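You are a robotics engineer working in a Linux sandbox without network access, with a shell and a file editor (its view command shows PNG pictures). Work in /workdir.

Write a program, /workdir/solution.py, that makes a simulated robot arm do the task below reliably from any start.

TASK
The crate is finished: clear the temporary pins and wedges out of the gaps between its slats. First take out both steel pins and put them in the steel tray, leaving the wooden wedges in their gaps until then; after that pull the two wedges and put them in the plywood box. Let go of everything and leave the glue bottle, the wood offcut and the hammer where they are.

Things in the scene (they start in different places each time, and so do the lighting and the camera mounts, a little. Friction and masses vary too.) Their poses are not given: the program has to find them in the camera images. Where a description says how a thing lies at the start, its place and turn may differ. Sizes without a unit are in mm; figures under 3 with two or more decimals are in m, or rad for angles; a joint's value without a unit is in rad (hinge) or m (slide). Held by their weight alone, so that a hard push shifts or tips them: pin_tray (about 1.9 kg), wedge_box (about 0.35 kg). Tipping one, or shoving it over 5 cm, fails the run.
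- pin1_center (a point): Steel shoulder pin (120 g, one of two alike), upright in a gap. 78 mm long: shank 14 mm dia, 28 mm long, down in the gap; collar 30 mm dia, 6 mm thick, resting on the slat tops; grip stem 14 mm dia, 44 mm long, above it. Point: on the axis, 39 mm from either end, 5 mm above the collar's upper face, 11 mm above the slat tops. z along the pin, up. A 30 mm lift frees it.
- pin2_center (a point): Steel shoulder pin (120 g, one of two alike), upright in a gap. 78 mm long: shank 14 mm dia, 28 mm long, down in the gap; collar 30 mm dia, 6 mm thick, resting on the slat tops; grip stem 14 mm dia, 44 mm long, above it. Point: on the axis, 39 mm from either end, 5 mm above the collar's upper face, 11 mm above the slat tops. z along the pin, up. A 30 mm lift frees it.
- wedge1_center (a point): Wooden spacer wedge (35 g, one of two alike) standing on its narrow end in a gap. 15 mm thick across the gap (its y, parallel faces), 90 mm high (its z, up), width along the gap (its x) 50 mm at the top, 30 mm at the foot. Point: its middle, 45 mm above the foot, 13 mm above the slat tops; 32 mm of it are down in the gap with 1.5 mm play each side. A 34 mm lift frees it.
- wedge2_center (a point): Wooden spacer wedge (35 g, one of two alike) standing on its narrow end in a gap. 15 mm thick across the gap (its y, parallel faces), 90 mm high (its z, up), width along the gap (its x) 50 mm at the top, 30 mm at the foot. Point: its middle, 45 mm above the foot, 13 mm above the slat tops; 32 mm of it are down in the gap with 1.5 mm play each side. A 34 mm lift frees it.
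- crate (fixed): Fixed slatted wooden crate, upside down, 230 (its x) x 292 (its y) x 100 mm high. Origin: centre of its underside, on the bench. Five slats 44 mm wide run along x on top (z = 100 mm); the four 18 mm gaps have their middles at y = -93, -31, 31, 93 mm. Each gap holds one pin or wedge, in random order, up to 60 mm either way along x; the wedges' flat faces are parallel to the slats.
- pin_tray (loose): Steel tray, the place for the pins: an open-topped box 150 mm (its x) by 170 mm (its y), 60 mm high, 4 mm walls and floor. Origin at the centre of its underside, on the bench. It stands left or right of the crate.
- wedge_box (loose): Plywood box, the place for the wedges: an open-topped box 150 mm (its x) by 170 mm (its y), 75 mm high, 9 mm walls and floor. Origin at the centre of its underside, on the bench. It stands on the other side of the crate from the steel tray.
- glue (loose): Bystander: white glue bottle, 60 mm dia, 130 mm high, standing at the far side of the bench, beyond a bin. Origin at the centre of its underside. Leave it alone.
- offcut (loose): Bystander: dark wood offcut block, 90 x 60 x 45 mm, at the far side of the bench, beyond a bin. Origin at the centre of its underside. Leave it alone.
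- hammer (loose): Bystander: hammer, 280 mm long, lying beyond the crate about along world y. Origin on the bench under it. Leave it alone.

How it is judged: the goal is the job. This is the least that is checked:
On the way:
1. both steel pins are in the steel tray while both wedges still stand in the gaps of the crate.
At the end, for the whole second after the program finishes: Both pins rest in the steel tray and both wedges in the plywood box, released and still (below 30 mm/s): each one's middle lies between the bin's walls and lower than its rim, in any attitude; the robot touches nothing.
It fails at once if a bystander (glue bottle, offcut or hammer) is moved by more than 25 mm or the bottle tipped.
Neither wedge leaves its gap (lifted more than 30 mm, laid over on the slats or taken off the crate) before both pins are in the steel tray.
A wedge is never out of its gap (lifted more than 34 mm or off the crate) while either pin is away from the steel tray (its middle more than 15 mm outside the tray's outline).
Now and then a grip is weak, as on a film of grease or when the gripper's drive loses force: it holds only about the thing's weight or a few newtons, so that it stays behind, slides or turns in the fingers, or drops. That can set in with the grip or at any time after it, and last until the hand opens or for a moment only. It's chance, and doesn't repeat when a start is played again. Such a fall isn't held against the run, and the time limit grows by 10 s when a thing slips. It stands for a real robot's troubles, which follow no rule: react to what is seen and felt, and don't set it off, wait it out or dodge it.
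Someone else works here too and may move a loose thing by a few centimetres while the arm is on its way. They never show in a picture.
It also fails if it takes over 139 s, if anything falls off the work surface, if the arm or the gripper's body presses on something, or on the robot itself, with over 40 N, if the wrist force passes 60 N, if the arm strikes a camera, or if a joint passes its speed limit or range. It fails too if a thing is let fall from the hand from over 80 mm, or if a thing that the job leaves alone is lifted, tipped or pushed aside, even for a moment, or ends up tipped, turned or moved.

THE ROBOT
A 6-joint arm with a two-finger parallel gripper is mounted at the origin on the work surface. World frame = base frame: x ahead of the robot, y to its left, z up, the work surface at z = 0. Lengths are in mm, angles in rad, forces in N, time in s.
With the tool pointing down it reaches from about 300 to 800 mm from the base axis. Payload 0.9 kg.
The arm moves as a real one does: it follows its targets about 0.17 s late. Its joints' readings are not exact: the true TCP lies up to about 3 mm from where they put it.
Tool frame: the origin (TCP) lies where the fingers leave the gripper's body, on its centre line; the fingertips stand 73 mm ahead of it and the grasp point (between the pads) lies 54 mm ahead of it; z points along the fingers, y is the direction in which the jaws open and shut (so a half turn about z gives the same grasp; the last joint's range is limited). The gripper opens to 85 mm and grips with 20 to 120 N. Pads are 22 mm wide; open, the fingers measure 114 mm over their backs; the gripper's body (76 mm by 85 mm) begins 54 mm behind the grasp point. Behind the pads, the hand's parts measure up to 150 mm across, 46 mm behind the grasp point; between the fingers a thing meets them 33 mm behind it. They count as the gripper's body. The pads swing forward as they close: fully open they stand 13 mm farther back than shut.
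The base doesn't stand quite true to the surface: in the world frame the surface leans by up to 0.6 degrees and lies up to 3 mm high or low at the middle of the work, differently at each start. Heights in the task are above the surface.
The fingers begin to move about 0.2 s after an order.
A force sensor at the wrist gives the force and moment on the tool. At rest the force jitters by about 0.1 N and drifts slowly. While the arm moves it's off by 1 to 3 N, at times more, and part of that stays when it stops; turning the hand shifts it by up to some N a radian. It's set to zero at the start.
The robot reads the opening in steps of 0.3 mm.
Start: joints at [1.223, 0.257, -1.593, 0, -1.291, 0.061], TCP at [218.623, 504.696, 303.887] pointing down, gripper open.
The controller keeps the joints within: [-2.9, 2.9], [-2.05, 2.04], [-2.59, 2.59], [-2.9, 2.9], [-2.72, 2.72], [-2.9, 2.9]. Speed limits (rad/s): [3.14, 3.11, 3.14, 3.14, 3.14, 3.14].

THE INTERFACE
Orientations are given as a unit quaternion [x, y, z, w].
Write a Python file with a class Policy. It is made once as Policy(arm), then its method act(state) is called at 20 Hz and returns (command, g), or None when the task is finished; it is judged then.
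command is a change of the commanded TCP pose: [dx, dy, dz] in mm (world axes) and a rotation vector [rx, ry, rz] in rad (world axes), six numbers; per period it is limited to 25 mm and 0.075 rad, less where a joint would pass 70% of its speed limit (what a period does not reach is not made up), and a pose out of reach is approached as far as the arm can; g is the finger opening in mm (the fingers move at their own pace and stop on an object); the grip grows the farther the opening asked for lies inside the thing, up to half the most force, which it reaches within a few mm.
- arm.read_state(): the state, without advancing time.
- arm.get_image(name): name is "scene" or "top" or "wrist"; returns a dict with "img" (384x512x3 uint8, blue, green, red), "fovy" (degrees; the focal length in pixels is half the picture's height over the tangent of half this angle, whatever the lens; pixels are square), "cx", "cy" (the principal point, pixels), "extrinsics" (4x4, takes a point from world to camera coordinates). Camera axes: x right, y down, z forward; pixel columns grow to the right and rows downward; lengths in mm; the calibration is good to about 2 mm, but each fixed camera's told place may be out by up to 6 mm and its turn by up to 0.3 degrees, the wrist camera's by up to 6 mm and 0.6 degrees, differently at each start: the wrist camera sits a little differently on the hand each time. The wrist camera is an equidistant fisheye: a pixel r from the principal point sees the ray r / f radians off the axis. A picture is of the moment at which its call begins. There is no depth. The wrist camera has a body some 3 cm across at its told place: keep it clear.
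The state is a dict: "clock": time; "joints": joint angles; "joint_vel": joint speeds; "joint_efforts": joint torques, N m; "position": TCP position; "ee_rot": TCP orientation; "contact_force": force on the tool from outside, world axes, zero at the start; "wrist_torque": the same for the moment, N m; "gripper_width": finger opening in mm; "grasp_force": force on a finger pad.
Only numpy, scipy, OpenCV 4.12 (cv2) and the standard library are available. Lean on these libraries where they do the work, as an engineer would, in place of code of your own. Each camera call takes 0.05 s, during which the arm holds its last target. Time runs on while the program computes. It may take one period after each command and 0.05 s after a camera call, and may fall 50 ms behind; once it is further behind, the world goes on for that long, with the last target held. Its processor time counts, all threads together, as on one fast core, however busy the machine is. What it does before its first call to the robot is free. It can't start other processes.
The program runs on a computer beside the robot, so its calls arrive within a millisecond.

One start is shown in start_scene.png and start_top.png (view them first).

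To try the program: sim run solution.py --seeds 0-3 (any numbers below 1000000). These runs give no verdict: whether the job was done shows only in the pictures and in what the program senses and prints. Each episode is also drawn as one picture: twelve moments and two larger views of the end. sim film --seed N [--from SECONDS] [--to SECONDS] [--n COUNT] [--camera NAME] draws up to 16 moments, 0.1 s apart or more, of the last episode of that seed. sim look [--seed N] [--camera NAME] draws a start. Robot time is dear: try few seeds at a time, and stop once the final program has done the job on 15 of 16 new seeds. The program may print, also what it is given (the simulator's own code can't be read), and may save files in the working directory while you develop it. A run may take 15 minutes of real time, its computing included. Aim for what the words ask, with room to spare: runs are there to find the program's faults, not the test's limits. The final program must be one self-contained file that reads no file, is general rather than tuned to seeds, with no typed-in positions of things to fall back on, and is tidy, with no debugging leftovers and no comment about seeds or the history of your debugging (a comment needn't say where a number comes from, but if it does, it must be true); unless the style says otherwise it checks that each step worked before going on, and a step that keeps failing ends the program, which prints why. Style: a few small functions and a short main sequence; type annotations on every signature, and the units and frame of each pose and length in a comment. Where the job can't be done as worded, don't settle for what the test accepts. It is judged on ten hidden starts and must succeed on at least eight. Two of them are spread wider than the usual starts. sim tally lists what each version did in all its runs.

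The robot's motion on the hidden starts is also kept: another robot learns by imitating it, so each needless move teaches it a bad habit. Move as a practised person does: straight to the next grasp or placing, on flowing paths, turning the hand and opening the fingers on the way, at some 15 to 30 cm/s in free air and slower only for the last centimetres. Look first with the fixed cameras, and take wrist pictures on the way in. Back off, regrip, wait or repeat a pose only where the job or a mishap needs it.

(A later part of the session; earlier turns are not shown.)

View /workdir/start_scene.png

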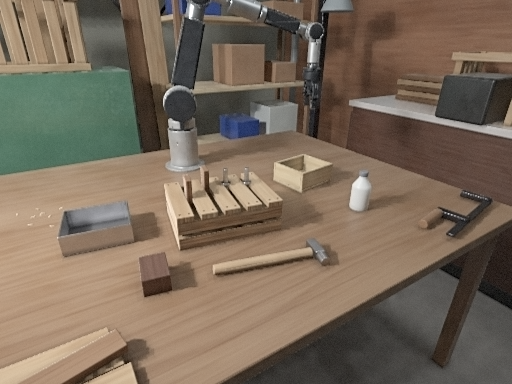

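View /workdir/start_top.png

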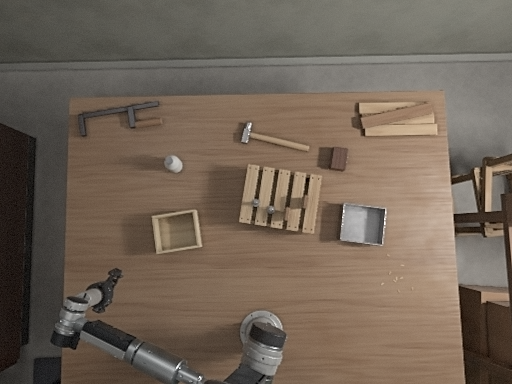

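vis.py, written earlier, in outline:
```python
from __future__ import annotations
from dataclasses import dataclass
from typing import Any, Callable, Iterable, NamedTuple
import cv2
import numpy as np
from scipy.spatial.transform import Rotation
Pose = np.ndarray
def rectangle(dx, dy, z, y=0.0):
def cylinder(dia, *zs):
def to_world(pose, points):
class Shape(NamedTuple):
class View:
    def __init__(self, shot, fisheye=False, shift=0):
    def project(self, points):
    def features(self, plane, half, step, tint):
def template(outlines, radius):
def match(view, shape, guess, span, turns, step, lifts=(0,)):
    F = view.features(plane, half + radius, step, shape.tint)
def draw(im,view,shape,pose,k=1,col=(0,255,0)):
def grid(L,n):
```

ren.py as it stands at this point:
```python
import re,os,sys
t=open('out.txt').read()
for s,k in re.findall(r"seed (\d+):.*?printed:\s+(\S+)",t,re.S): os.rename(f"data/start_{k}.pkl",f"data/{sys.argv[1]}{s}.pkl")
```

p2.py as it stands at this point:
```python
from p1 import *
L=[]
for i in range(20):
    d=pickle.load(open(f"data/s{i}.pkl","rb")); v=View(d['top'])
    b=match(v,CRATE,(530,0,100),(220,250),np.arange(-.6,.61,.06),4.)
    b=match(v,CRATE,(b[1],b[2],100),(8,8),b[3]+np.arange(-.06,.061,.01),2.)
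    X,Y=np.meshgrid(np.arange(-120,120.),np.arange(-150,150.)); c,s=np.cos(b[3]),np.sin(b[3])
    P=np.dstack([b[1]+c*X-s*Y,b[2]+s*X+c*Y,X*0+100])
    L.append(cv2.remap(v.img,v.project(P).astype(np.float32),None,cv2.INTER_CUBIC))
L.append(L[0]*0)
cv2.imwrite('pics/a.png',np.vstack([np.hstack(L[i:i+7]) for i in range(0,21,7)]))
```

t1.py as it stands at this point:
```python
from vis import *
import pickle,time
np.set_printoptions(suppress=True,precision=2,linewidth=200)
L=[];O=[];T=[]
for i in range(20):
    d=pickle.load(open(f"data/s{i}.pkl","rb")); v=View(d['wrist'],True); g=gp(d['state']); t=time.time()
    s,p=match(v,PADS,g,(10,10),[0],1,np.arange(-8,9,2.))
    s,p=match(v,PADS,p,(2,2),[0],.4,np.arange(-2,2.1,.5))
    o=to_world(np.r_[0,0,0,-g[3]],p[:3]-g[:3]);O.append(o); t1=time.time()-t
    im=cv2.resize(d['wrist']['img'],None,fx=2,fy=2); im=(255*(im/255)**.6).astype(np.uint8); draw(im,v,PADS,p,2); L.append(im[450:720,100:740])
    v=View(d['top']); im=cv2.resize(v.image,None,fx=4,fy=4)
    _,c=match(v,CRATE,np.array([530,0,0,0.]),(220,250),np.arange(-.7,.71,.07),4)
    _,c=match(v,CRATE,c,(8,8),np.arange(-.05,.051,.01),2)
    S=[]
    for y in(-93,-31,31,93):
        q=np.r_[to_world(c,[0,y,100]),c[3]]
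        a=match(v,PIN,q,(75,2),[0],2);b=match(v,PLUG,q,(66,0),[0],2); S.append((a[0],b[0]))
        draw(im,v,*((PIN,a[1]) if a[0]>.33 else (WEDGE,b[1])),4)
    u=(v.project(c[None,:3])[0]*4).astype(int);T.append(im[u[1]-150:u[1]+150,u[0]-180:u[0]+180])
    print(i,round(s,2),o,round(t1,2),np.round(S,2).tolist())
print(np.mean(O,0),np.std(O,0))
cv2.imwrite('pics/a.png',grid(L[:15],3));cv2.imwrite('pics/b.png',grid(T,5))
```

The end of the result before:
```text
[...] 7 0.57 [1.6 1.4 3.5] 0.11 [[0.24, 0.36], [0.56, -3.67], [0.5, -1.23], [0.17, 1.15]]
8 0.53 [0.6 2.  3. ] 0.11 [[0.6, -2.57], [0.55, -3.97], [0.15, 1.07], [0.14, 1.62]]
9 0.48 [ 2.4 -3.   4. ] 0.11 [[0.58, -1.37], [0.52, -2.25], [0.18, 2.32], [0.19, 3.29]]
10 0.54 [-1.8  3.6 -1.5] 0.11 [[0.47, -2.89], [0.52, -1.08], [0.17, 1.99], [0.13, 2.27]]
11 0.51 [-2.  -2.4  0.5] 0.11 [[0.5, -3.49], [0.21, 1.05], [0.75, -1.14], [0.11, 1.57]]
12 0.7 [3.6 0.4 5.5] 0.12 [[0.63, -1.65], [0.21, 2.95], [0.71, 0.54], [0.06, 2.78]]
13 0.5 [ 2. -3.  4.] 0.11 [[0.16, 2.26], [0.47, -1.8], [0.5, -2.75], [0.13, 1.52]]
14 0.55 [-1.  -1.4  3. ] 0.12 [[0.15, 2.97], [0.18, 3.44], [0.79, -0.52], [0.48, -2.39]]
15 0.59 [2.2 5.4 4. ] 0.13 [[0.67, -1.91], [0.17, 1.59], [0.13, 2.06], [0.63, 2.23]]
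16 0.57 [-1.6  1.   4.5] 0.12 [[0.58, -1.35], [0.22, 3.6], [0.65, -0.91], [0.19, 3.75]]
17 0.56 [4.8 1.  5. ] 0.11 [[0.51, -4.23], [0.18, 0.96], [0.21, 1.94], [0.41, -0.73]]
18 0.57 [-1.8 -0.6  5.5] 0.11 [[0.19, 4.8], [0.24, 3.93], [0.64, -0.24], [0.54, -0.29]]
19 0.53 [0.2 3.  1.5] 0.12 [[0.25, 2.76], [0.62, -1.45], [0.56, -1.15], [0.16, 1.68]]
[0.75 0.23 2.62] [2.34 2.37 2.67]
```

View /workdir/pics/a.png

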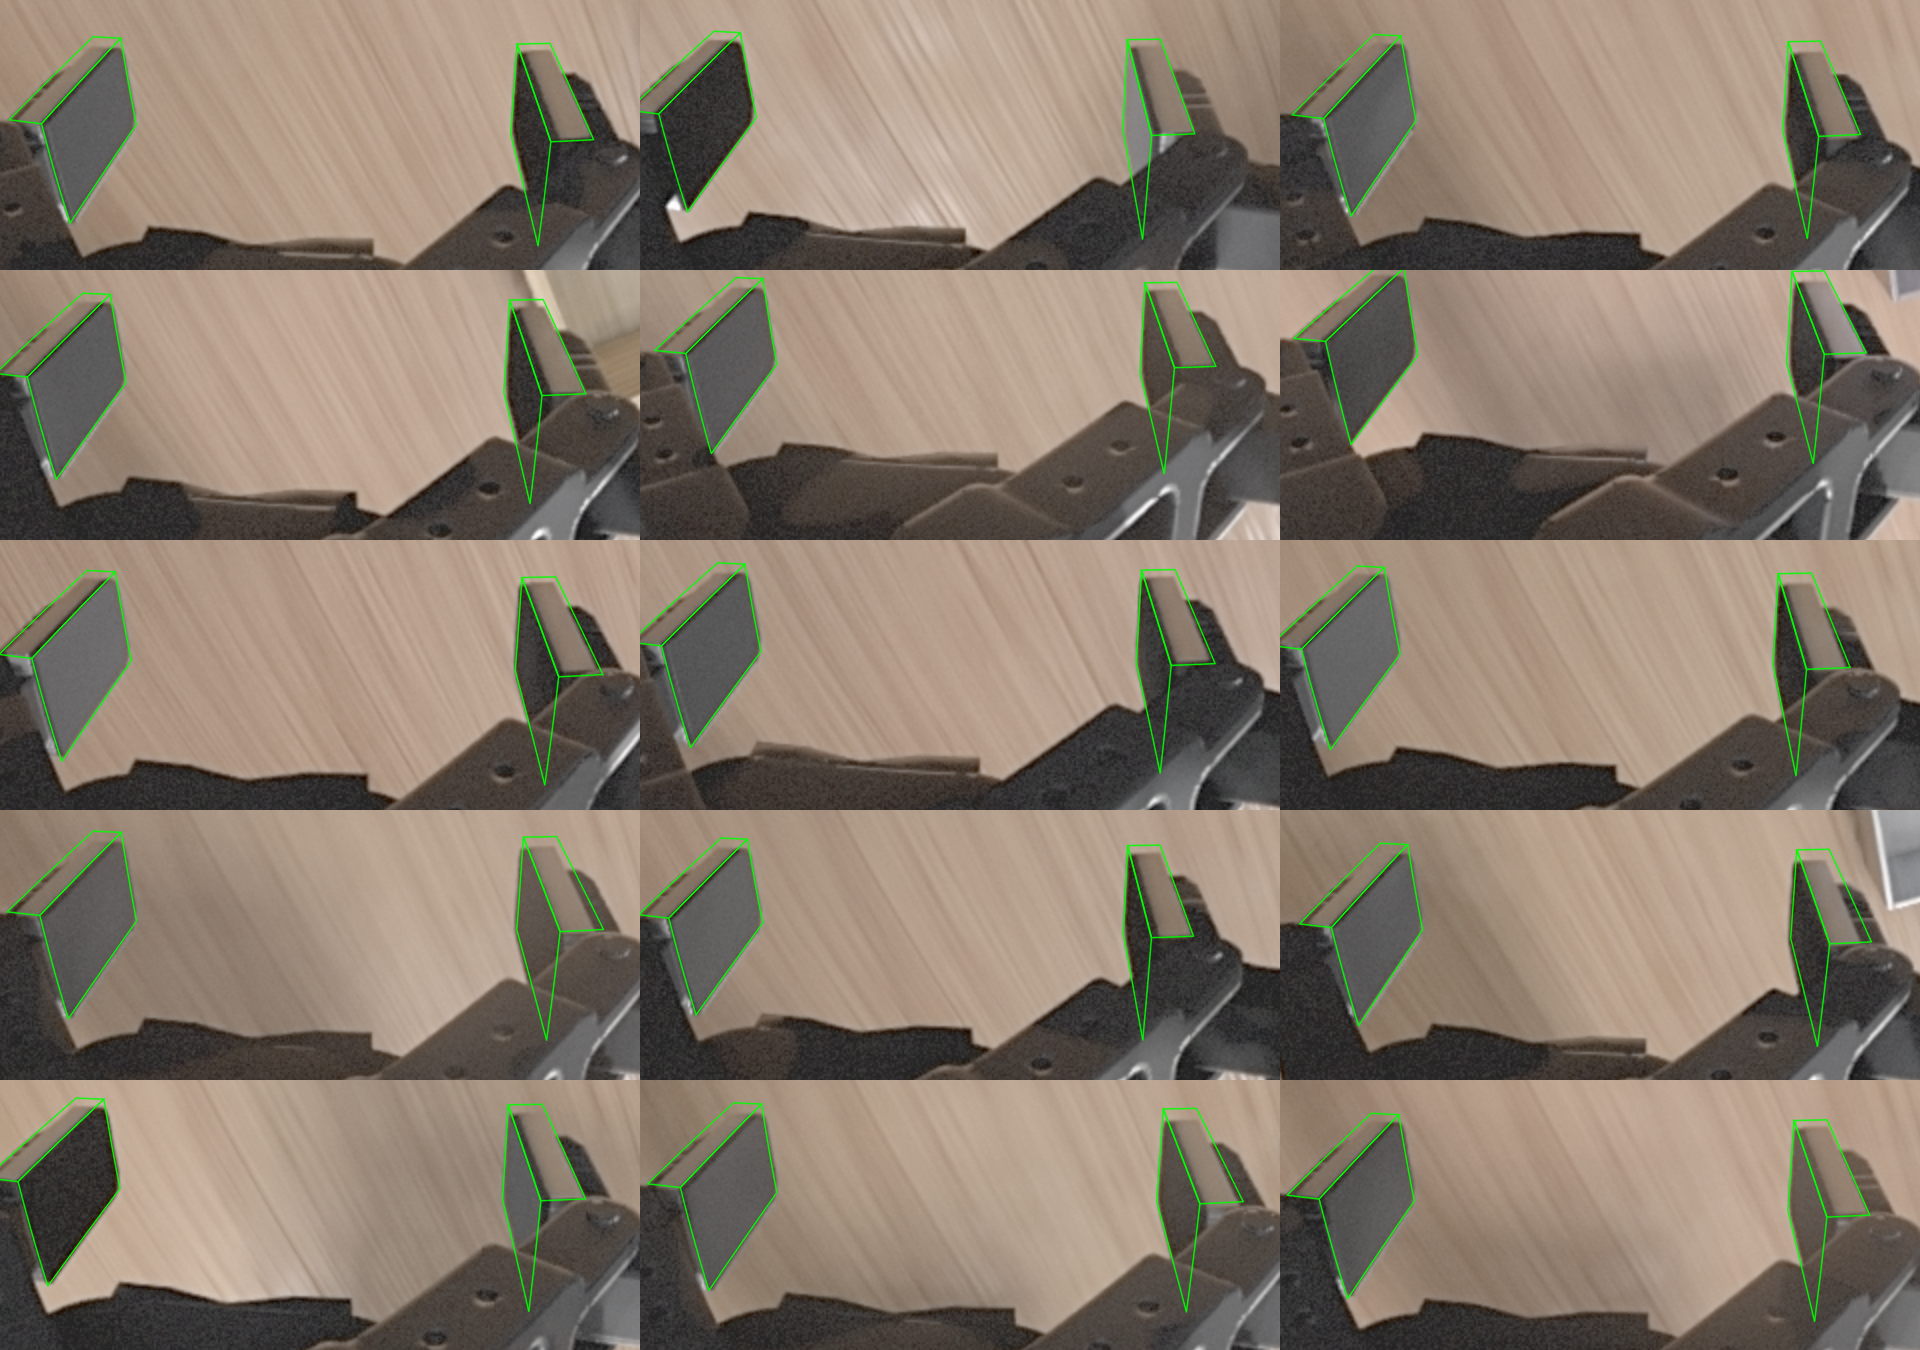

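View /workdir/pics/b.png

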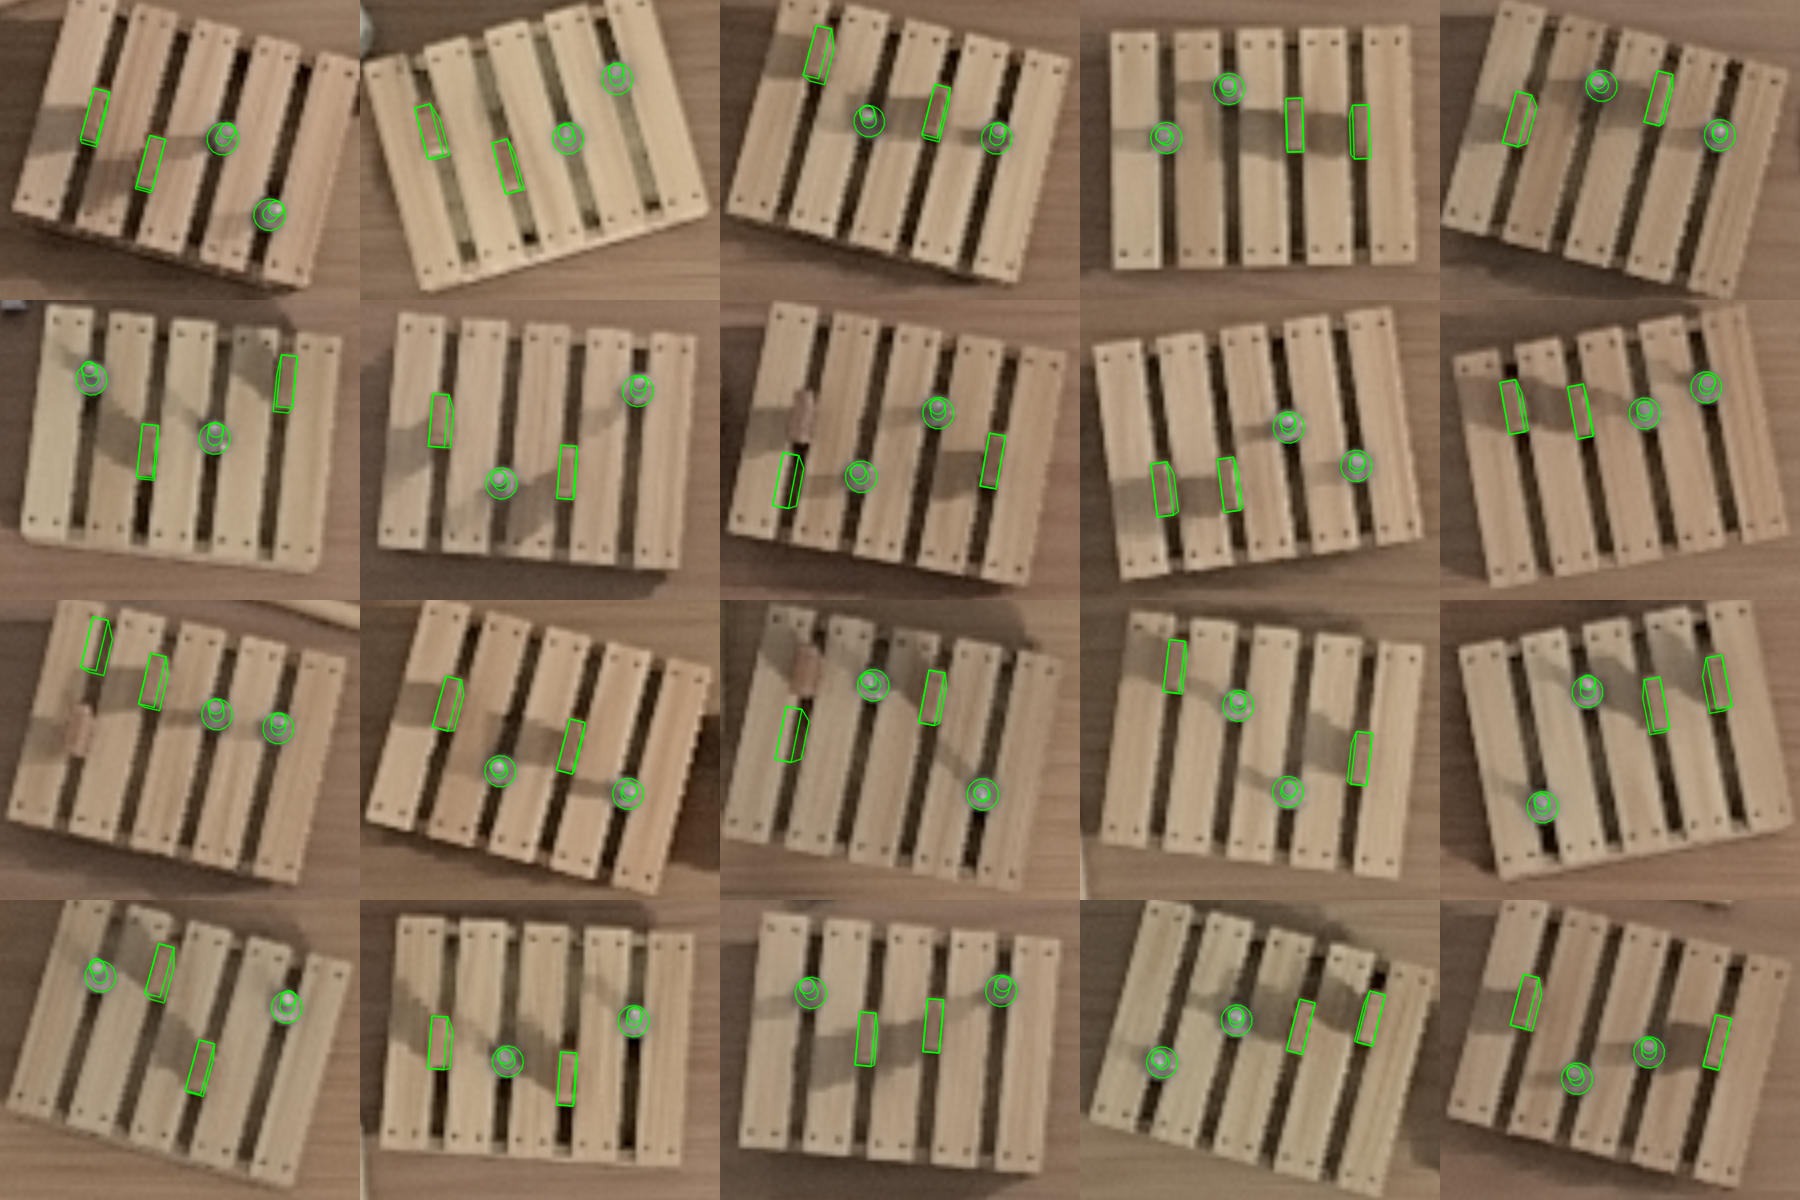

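```bash
cd /workdir; cat > t3.py <<'E'
from vis import *
import pickle
from scipy.optimize import minimize
from scipy.ndimage import map_coordinates
np.set_printoptions(suppress=True,precision=2,linewidth=200)
def segs(m):
    tip,top,hw,th=m; S=[]
    for s in(-1,1):
        y=s*42.7; Y=s*(42.7+th)
        S+=[([hw,y,tip],[-hw,y,tip]),([hw,y,tip],[hw,Y,tip]),([hw,Y,tip],[hw,Y,top]),([hw,y,top],[hw,Y,top]),([-hw,y,tip],[-hw,y,top if s<0 else 8])]
    return np.array(S,float)
D=[]
for i in range(20):
    d=pickle.load(open(f"data/s{i}.pkl","rb")); v=View(d['wrist'],True); g=gp(d['state'])
    s,p=match(v,PADS,g,(10,10),[0],1,np.arange(-8,9,2.)); D.append([v,g,p,np.log(v.image.mean(2)+60.)])
def sc(d,p,m):
    S=segs(m); t=np.linspace(.15,.85,8)[:,None,None]; P=S[:,0]*t+S[:,1]*(1-t)
    u=d[0].project(to_world(np.r_[p,d[1][3]],P.reshape(-1,3))).reshape(8,-1,2); n=(u[-1]-u[0])[:,::-1]*[1,-1]; n/=np.linalg.norm(n,axis=1)[:,None]
    f=lambda u:map_coordinates(d[3],[u[...,1],u[...,0]],order=1)
    return -np.sqrt(np.abs((f(u+n)-f(u-n)).mean(0))).mean()
m=np.array([-5,31.5,10,6.5])
for it in range(6):
    for d in D: d[2][:3]=minimize(lambda p:sc(d,p,m),d[2][:3],method='Nelder-Mead',options=dict(initial_simplex=d[2][:3]+np.r_[np.zeros((1,3)),np.eye(3)*-.7],xatol=.02)).x
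    m=minimize(lambda m:sum(sc(d,d[2][:3],m) for d in D),m,method='Nelder-Mead',options=dict(xatol=.02)).x
    O=np.array([to_world(np.r_[0,0,0,-d[1][3]],d[2][:3]-d[1][:3]) for d in D]);print(m,O.mean(0),O.std(0))
print(O,np.linalg.norm(O,axis=1)); np.save('data/O.npy',O)
E
python3 t3.py
```

```text
[-5.02 31.36  9.93  7.1 ] [ 0.26 -0.13  2.01] [2.5  2.24 2.63]
[-4.98 29.45  9.87  7.41] [ 0.02 -0.01  1.71] [2.47 2.28 2.48]
[-5.   29.37  9.84  7.52] [-0.11  0.06  1.6 ] [2.43 2.3  2.44]
[-5.01 29.33  9.82  7.59] [-0.17  0.08  1.53] [2.45 2.3  2.45]
[-5.01 29.33  9.82  7.63] [-0.2  0.1  1.5] [2.45 2.3  2.46]
[-5.   29.33  9.83  7.63] [-0.22  0.1   1.48] [2.45 2.3  2.47]
[[-2.26 -2.23  2.46]
 [-2.13  3.81  1.03]
 [-3.4  -0.9   0.5 ]
 [ 1.38 -0.51  3.12]
 [ 1.88 -0.34 -4.34]
 [ 5.01 -1.79 -2.35]
 [ 0.64 -2.17  4.77]
 [ 0.04  1.29  0.88]
 [-0.98  1.83  1.48]
 [ 0.68 -2.58  1.97]
 [-2.9   3.45 -2.58]
 [-3.81 -1.79 -1.46]
 [ 2.65  0.15  4.03]
 [ 0.49 -3.18  2.93]
 [-1.76 -1.66  1.46]
 [ 1.63  5.12  3.73]
 [-2.64  0.84  3.04]
 [ 4.2   0.92  3.75]
 [-2.53 -1.08  4.61]
 [-0.61  2.92  0.58]] [4.02 4.48 3.55 3.45 4.74 5.82 5.27 1.56 2.55 3.32 5.2  4.46 4.83 4.36 2.83 6.54 4.11 5.71 5.37 3.04]
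```

```bash
cd /workdir; cat > solution.py <<'E'
"""Clear the steel pins, then the wooden wedges, out of a crate and into their bins.

Units are mm, rad, N and s throughout. A Pose is [x, y, z, yaw about z] in the world frame.
The hand always points down, and its pose is that of the grasp point.
"""
from collections import deque
from typing import Any, Generator, NamedTuple, Optional, Sequence

import cv2
import numpy as np
from numpy.typing import ArrayLike
from scipy.spatial.transform import Rotation

cv2.setNumThreads(1)

Pose = np.ndarray
Command = tuple[np.ndarray, float]  # TCP step (mm and rad, world axes), finger opening (mm)
Steps = Generator[Command, None, Any]

PERIOD = 0.05  # s
FAST, SLOW = 280.0, 130.0  # mm/s in free air, and near things
TURN_RATE = 1.2  # rad/s
GRASP_AHEAD = 54.0  # mm from the TCP to the grasp point, along tool z
SLAT_Z = 100.0  # mm, world height of the slat tops
HOVER_Z = 210.0  # mm, world height of the grasp point at which the empty hand clears everything
GAPS = (-93.0, -31.0, 31.0, 93.0)  # mm, crate y
STEEL, REDWOOD = (2.5, 0, -2.5), (6, -18, 12)  # weights on log blue, green, red


class Mishap(Exception):
    """A step did not work."""


def to_world(frame: Pose, points: ArrayLike) -> np.ndarray:
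    """Points (mm) given in a frame, in world coordinates."""
    return Rotation.from_rotvec([0, 0, frame[3]]).apply(points) + frame[:3]


def to_frame(frame: Pose, points: ArrayLike) -> np.ndarray:
    """World points (mm) in a frame's coordinates."""
    return Rotation.from_rotvec([0, 0, -frame[3]]).apply(points - frame[:3])


def shifted(frame: Pose, offset: ArrayLike) -> Pose:
    """A frame moved by an offset (mm) along its own axes."""
    return np.r_[to_world(frame, offset), frame[3]]


def at_height(pose: Pose, z: float) -> Pose:
    """The same pose at world height z (mm)."""
    return np.r_[pose[:2], z, pose[3]]


def corners(xs: ArrayLike, ys: ArrayLike, zs: ArrayLike) -> np.ndarray:
    """All combinations of the given coordinates (mm), as points."""
    return np.stack(np.meshgrid(xs, ys, zs), axis=-1).reshape(-1, 3).astype(float)


def rectangle(dx: float, dy: float, z: float) -> np.ndarray:
    return corners((-dx / 2, dx / 2), (-dy / 2, dy / 2), z)


def cylinder(diameter: float, *zs: float) -> np.ndarray:
    a = np.linspace(0, 2 * np.pi, 16, endpoint=False)
    return np.vstack([np.c_[diameter / 2 * np.cos(a), diameter / 2 * np.sin(a), np.full(16, z)] for z in zs])


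class Shape(NamedTuple):
    hulls: list[np.ndarray]
    tint: Sequence[float] = (0, 0, 0)
    grasp: Sequence[float] = (0, 0, 0)
    opening: float = 40.0
    foot: float = 0.0


class Sighting(NamedTuple):
    score: float
    pose: Pose
    shape: Shape


CRATE = Shape([rectangle(230, 44, SLAT_Z) + (0, y, 0) for y in range(-124, 125, 62)])
TRAY = Shape([rectangle(150, 170, 60), rectangle(142, 162, 60)], STEEL, foot=4)
BOX = Shape([rectangle(150, 170, 75), rectangle(132, 152, 75)], foot=9)
PIN = Shape([cylinder(30, 0, 6), cylinder(14, 6, 50), cylinder(14, 50)], STEEL, (0, 0, 34), foot=-28)
WEDGE = Shape([np.r_[rectangle(37, 15, 0), rectangle(50, 15, 58)], rectangle(50, 15, 58)], REDWOOD, (0, 0, 38), foot=-32)
FILLED_GAP = Shape([rectangle(46, 10, 10)], (10, -30, 45))
OPEN_PADS = Shape([corners(xs, np.multiply(side, ys), (-4.5, 30)) for side in (-1, 1)
                   for xs, ys in (((-10, 10), 42.7), (10, (42.7, 50.2)))], (-0.1, -0.1, -0.1))


class View:
    def __init__(self, shot: dict, fisheye: bool = False, correction: ArrayLike = 0.0) -> None:
        self.image = cv2.GaussianBlur(shot["img"], (0, 0), 0.8) if fisheye else shot["img"]
        self.fisheye = fisheye
        self.focal = len(self.image) / 2 / np.tan(np.radians(shot["fovy"]) / 2)
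        self.centre = np.array([shot["cx"], shot["cy"]])
        extrinsics = np.asarray(shot["extrinsics"])
        self.axes = extrinsics[:3, :3]
        self.eye = self.axes.T @ (correction - extrinsics[:3, 3])

    def project(self, points: np.ndarray) -> np.ndarray:
        rays = (points - self.eye) @ self.axes.T
        side = np.hypot(rays[:, 0], rays[:, 1]) + 1e-9
        scale = np.arctan2(side, rays[:, 2]) / side if self.fisheye else 1 / rays[:, 2]
        return self.centre + self.focal * rays[:, :2] * scale[:, None]

    def features(self, plane: Pose, half: np.ndarray, cell: float, tint: Sequence[float]) -> np.ndarray:
        xs, ys = (cell * np.arange(-n, n + 1) for n in half)
        pixels = self.project(to_world(plane, corners(xs, ys, 0))).reshape(len(ys), len(xs), 2)
        plan = cv2.remap(self.image, np.float32(pixels), None, cv2.INTER_LINEAR, borderMode=cv2.BORDER_REPLICATE)
        plan = np.log(plan + np.float32(60))
        gx, gy = cv2.Sobel(plan, -1, 1, 0), cv2.Sobel(plan, -1, 0, 1)
        xx, yy, xy = (np.einsum("ijk,ijk->ij", a, b) for a, b in ((gx, gx), (gy, gy), (gx, gy)))
        energy = xx + yy + 0.25
        return np.dstack([(yy - xx) / energy, -2 * xy / energy, plan @ np.float32(tint)])


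def template(outlines: list[np.ndarray], radius: int) -> np.ndarray:
    image = np.zeros((2 * radius + 1, 2 * radius + 1, 3), np.float32)
    for points in outlines:
        hull = cv2.convexHull(np.rint((points + radius) * 16).astype(np.int32))[:, 0]
        cv2.fillConvexPoly(image, hull, (0, 0, 1), shift=4)
        for a, b in zip(hull, np.roll(hull, 1, axis=0)):
            angle = 2 * np.arctan2(b[1] - a[1], b[0] - a[0])
            cv2.line(image, a, b, (np.cos(angle), np.sin(angle), 1), shift=4)
    inside = image[..., 2].copy()
    around = cv2.dilate(inside, np.ones((9, 9))) - inside
    image /= np.hypot(image[..., 0], image[..., 1]).sum()
    image[..., 2] = inside / inside.sum() - around / around.sum()
    return image


def best(sightings: list[Sighting]) -> Sighting:
    return max(sightings, key=lambda seen: seen.score)


def match(view: View, shape: Shape, guess: Pose, span: ArrayLike, cell: float,
          turns: ArrayLike = (0,), lifts: ArrayLike = (0,)) -> Sighting:
    plane = shifted(guess, (0, 0, np.vstack(shape.hulls)[:, 2].mean()))
    eye = to_frame(plane, view.eye)
    trials = [np.array([0, 0, lift, turn]) for lift in lifts for turn in turns]
    rays = [[to_world(guess - plane + trial, hull) - eye for hull in shape.hulls] for trial in trials]
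    outlines = [[(eye[:2] - r[:, :2] * eye[2] / r[:, 2:]) / cell for r in bundle] for bundle in rays]
    radius = int(max(np.abs(np.vstack(outline)).max() for outline in outlines)) + 6
    half = np.ceil(np.divide(span, cell)).astype(int)
    features = view.features(plane, half + radius, cell, shape.tint)
    sightings = []
    for trial, outline in zip(trials, outlines):
        _, score, _, peak = cv2.minMaxLoc(cv2.matchTemplate(features, template(outline, radius), cv2.TM_CCORR))
        sightings.append(Sighting(score, shifted(guess, np.r_[(peak - half) * cell, 0]) + trial, shape))
    return best(sightings)


def locate(view: View, shape: Shape, guess: Pose, span: ArrayLike, cell: float, turn: float = 0.0) -> Sighting:
    pitch = 2.5 * cell / np.abs(np.vstack(shape.hulls)[:, :2]).max()
    count = int(np.ceil(turn / pitch))
    rough = match(view, shape, guess, span, cell, pitch * np.arange(-count, count + 1))
    return match(view, shape, rough.pose, (2 * cell, 2 * cell), cell / 2, pitch * np.linspace(-0.5, 0.5, 5) if turn else (0,))


def survey(top: View) -> list[tuple[Sighting, list[Sighting]]]:
    crate = locate(top, CRATE, np.array([550.0, 0, 0, 0]), (250, 280), 4, 0.8)
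    sides = [crate.pose * (0, 1, 0, 0) + (500, y, 0, 0) for y in (-440, 440)]
    trays = [locate(top, TRAY, side, (300, 220), 4, 0.7) for side in sides]
    tray = best(trays)
    box = locate(top, BOX, sides[tray is trays[0]], (300, 220), 4, 0.7)
    gaps = [shifted(crate.pose, (0, y, SLAT_Z)) for y in GAPS]
    seen = [match(top, PIN, gap, (76, 2), 2) for gap in gaps]
    order = np.argsort([pin.score for pin in seen])
    pins = [seen[i] for i in order[2:]]
    wedges = [match(top, FILLED_GAP, gaps[i], (66, 0), 2)._replace(shape=WEDGE) for i in order[:2]]
    return [(home, sorted(parts, key=lambda part: abs(to_frame(part.pose, home.pose[:3])[1])))
            for home, parts in ((tray, pins), (box, wedges))]


class Hand:
    def __init__(self, arm: Any) -> None:
        self.arm = arm
        self.state = arm.read_state()
        self.target = self.pose()
        self.trail = deque([self.target] * 9, maxlen=9)
        self.opening = self.state["gripper_width"]
        self.holding = False
        self.correction = np.zeros(3)

    def pose(self) -> Pose:
        axes = Rotation.from_quat(self.state["ee_rot"]).as_matrix()
        return np.r_[self.state["position"] + GRASP_AHEAD * axes[:, 2], np.arctan2(axes[1, 0], axes[0, 0])]

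    def look(self) -> View:
        return View(self.arm.get_image("wrist"), True, self.correction)

    def calibrate(self) -> None:
        view = self.look()
        pads = match(view, OPEN_PADS, self.pose(), (9, 9), 1, lifts=np.arange(-6, 7, 2))
        pads = match(view, OPEN_PADS, pads.pose, (2, 2), 0.4, lifts=np.arange(-1.5, 2, 0.5))
        self.correction = view.axes @ (self.pose() - pads.pose)[:3]

    def step(self, goal: Pose, speed: float) -> Command:
        if self.holding and self.state["gripper_width"] < 5:
            raise Mishap("the part slipped out of the fingers")
        way = goal - self.trail[-1]
        duration = max(np.linalg.norm(way[:3]) / speed, abs(way[3]) / TURN_RATE, PERIOD)
        self.trail.append(self.trail[-1] + way * PERIOD / duration)
        change = np.average(self.trail, axis=0, weights=np.hanning(11)[1:-1]) - self.target
        self.target = self.target + change
        return np.r_[change[:3], 0, 0, change[3]], self.opening

    def head_for(self, goal: Pose, speed: float, within: float = np.inf) -> Steps:
        while not np.allclose(self.trail[-1], goal):
            yield self.step(goal, speed)
        for _ in range(40):
            if np.linalg.norm((self.pose() - goal)[:3]) < within:
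                return
            yield self.step(goal, speed)
        raise Mishap("the hand did not get to its goal")

    def wait(self, seconds: float) -> Steps:
        for _ in range(round(seconds / PERIOD)):
            yield self.step(self.trail[-1], SLOW)


def pick(hand: Hand, part: Sighting) -> Steps:
    hand.opening = part.shape.opening
    yield from hand.head_for(at_height(part.pose, HOVER_Z), FAST, 70)
    part = locate(hand.look(), part.shape, part.pose, (70, 24), 1.5)
    yield from hand.head_for(shifted(part.pose, part.shape.grasp) + (0, 0, 25, 0), SLOW)
    part = locate(hand.look(), part.shape, part.pose, (50, 6), 1)
    yield from hand.head_for(shifted(part.pose, part.shape.grasp), SLOW, 8)
    hand.opening = 0.0
    for _ in range(30):
        yield from hand.wait(PERIOD)
        if hand.state["grasp_force"] > 15:
            break
    hand.holding = True
    yield from hand.head_for(hand.trail[-1] + (0, 0, 30, 0), SLOW)
    yield from hand.head_for(at_height(hand.trail[-1], 245), FAST)


def place(hand: Hand, part: Sighting, home: Sighting, slot: float) -> Steps:
    offset = (0, slot, home.shape.foot + part.shape.grasp[2] - part.shape.foot + 3)
    yield from hand.head_for(at_height(shifted(home.pose, offset), 245), FAST, 70)
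    home = locate(hand.look(), home.shape, home.pose, (70, 70), 3, 0.2)
    yield from hand.head_for(shifted(home.pose, offset) + (0, 0, 50, 0), FAST)
    home = locate(hand.look(), home.shape, home.pose, (60, 60), 3, 0.1)
    hand.opening = hand.state["gripper_width"] - 0.5
    yield from hand.head_for(shifted(home.pose, offset), SLOW, 2)
    hand.holding = False
    hand.opening = 32.0
    yield from hand.wait(0.3)
    yield from hand.head_for(at_height(hand.trail[-1], HOVER_Z), FAST)
    return home


def clear_crate(hand: Hand) -> Steps:
    jobs = survey(View(hand.arm.get_image("top")))
    hand.calibrate()
    for home, parts in jobs:
        away = np.sign(home.pose[1] - parts[0].pose[1])
        for part, slot in zip(parts, (30 * away, -30 * away)):
            yield from pick(hand, part)
            home = yield from place(hand, part, home, slot)
    yield from hand.wait(0.6)


class Policy:
    def __init__(self, arm: Any) -> None:
        self.hand = Hand(arm)
        self.steps = clear_crate(self.hand)

    def act(self, state: dict) -> Optional[Command]:
        self.hand.state = state
        try:
            return next(self.steps, None)
        except Mishap as mishap:
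            print(f"Stopped: {mishap}")
            return None
E
cat > tail.py <<'E'

# ---- development harness
import pickle, os, time, traceback
np.set_printoptions(suppress=True, precision=2, linewidth=200)
LOG=dict(states=[],shots=[],finds=[])
_locate=locate
def locate(view,shape,*a,**k):
    t=time.process_time(); r=_locate(view,shape,*a,**k)
    name=next((n for n,v in globals().items() if v is shape),'?')
    LOG['finds'].append((len(LOG['shots'])-1,name,r.score,r.pose,a[0],time.process_time()-t))
    return r
class Spy:
    def __init__(s,arm): s.arm=arm
    def read_state(s): return s.arm.read_state()
    def get_image(s,n):
        st=s.arm.read_state(); r=s.arm.get_image(n); LOG['shots'].append((n,r,st)); return r
_Policy=Policy
class Policy(_Policy):
    def __init__(s,arm):
        s.key="%d_%d"%(time.time()*1000,os.getpid()); print(s.key); super().__init__(Spy(arm))
    def act(s,st):
        try: r=super().act(st)
        except Exception: print(traceback.format_exc()); r=None
        if r is not None and 'inject' in globals(): r=inject(s,st,r)
        LOG['states'].append(dict(st,target=s.hand.target,g=s.hand.opening,pose=s.hand.pose(),holding=s.hand.holding))
        if r is None:
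            LOG['corr']=s.hand.correction
            for n in('top','scene'): s.hand.arm.get_image(n)
            pickle.dump(LOG,open(f'data/start_{s.key}.pkl','wb'))
        return r
E
cat > ren.py <<'E'
import re,os,sys
t=open('out.txt').read()
for s,k in re.findall(r"seed (\d+):.*?printed:\s+(\S+)",t,re.S):
    if os.path.exists(f"data/start_{k}.pkl"): os.rename(f"data/start_{k}.pkl",f"data/{sys.argv[1]}{s}.pkl")
E
cat > go.sh <<'E'
cat solution.py tail.py $3 > dev.py; sim run dev.py --seeds $1 > out.txt; python3 ren.py $2; grep -v -E "printed:|^ +[0-9_]+$" out.txt | sed 's/(forces smoothed.*limit)//'
E
cat > show.py <<'E'
import solution as S, pickle, sys, cv2, numpy as np
from vis import draw, grid
np.set_printoptions(suppress=True,precision=2,linewidth=200)
L=[]
for f in sys.argv[1:]:
    d=pickle.load(open(f'data/{f}.pkl','rb'))
    for i,(n,shot,st) in enumerate(d['shots']):
        v=S.View(shot,n=='wrist',d['corr'] if n=='wrist' else 0); im=shot['img'].copy(); F=[x for x in d['finds'] if x[0]==i]
        if n=='wrist' and len(F)>2: F=sorted(F,key=lambda x:-x[2])[:3]
        for j,(_,name,sc,p,g,t) in enumerate(F):
            if name!='?': draw(im,v,getattr(S,name),p,col=[(0,255,0),(0,255,255),(255,0,0)][j%3])
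            cv2.putText(im,f"{name} {sc:.2f}",(5,40+20*j),0,.6,(255,255,255),2); print(f,i,round(st['clock'],2),name,round(sc,2),p,p-g,round(t,3))
        cv2.putText(im,f"{f} #{i} t={st['clock']:.1f}",(5,18),0,.6,(255,255,255),2); L.append(im)
cv2.imwrite('pics/a.png',grid(L,4 if len(L)<=20 else 6))
E
cat > tr.py <<'E'
import pickle,sys,numpy as np
np.set_printoptions(suppress=True,precision=1,linewidth=200)
d=pickle.load(open(f'data/{sys.argv[1]}.pkl','rb'))['states']
for a,s in zip(d,d[1:]):
    if float(sys.argv[2])<=s['clock']<=float(sys.argv[3]): print("%.2f"%s['clock'],s['pose'][:3],"tz %.1f v %.0f g %.1f w %.1f F %.1f"%(s['target'][2],np.linalg.norm(s['position']-a['position'])/(s['clock']-a['clock']),s['g'],s['gripper_width'],s['grasp_force']),s['contact_force'])
E
cat > t4.py <<'E'
import solution as S, pickle, cv2, numpy as np,time
from vis import draw,grid
np.set_printoptions(suppress=True,precision=2,linewidth=200)
O=np.load('data/O.npy');L=[]
class A:
    def read_state(s): return d['state']
    def get_image(s,n): return d[n]
for i in range(20):
    d=pickle.load(open(f"data/s{i}.pkl","rb")); v=S.View(d['top']);t=time.time(); J=S.survey(v); h=S.Hand(A()); h.calibrate()
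    o=-S.to_frame(h.pose()*[0,0,0,1],h.look().axes.T@h.correction)
    print(i,o-O[i],np.array([x.score for a,b in J for x in [a]+b]),round(time.time()-t,2))
    im=cv2.resize(v.image,None,fx=2,fy=2)
    for a,b in J:
        for x in [a]+b: draw(im,v,x.shape,x.pose,2,(0,255,0) if a.shape is S.TRAY else (0,0,255))
    L.append(im[250:540,210:810])
cv2.imwrite('pics/b.png',grid(L,3))
E
python3 t4.py
```

View /workdir/pics/b.png

```text
0 [0.26 0.03 0.04] [1.13 0.65 0.56 0.71 1.93 3.53] 0.46
1 [ 0.33  0.19 -0.53] [ 1.12  0.42  0.54  0.77  1.63 -0.67] 0.45
2 [ 0.4 -0.1 -0.5] [1.1  0.47 0.64 0.71 3.07 1.75] 0.42
3 [-0.38  0.51 -0.62] [ 1.09  0.5   0.39  0.66  2.27 -0.67] 0.44
4 [ 0.12  0.14 -0.16] [1.12 0.48 0.57 0.69 3.47 3.13] 0.45
5 [0.59 0.39 0.35] [0.98 0.61 0.54 0.81 0.85 1.68] 0.45
6 [ 0.36 -0.03 -0.27] [1.01 0.55 0.48 0.82 2.22 2.8 ] 0.46
7 [0.56 0.11 0.12] [1.1  0.56 0.5  0.75 2.81 0.74] 0.43
8 [0.98 0.17 1.02] [1.06 0.54 0.62 0.8  1.87 3.03] 0.43
9 [ 0.32 -0.02 -0.47] [1.   0.53 0.59 0.83 3.25 4.16] 0.43
10 [ 0.3   0.35 -0.92] [1.06 0.48 0.52 0.69 3.55 2.87] 0.44
11 [ 0.41  0.19 -0.04] [0.98 0.75 0.51 0.82 1.78 2.93] 0.45
12 [0.95 0.05 1.47] [1.14 0.61 0.73 0.7  3.32 3.02] 0.47
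13 [ 0.31  0.18 -0.43] [1.03 0.47 0.5  0.7  2.34 1.99] 0.44
14 [ 0.16  0.06 -0.46] [1.09 0.48 0.79 0.8  0.66 1.84] 0.44
15 [ 0.17  0.28 -0.73] [0.96 0.62 0.65 0.8  2.21 2.57] 0.42
16 [0.64 0.16 0.46] [1.17 0.57 0.65 0.69 3.7  4.59] 0.45
17 [0.8  0.08 1.25] [0.94 0.41 0.51 0.81 1.76 2.88] 0.41
18 [ 0.33  0.08 -0.11] [1.1  0.55 0.64 0.79 4.77 4.91] 0.42
19 [ 0.41  0.08 -0.08] [0.86 0.56 0.62 0.76 3.66 3.12] 0.41
```

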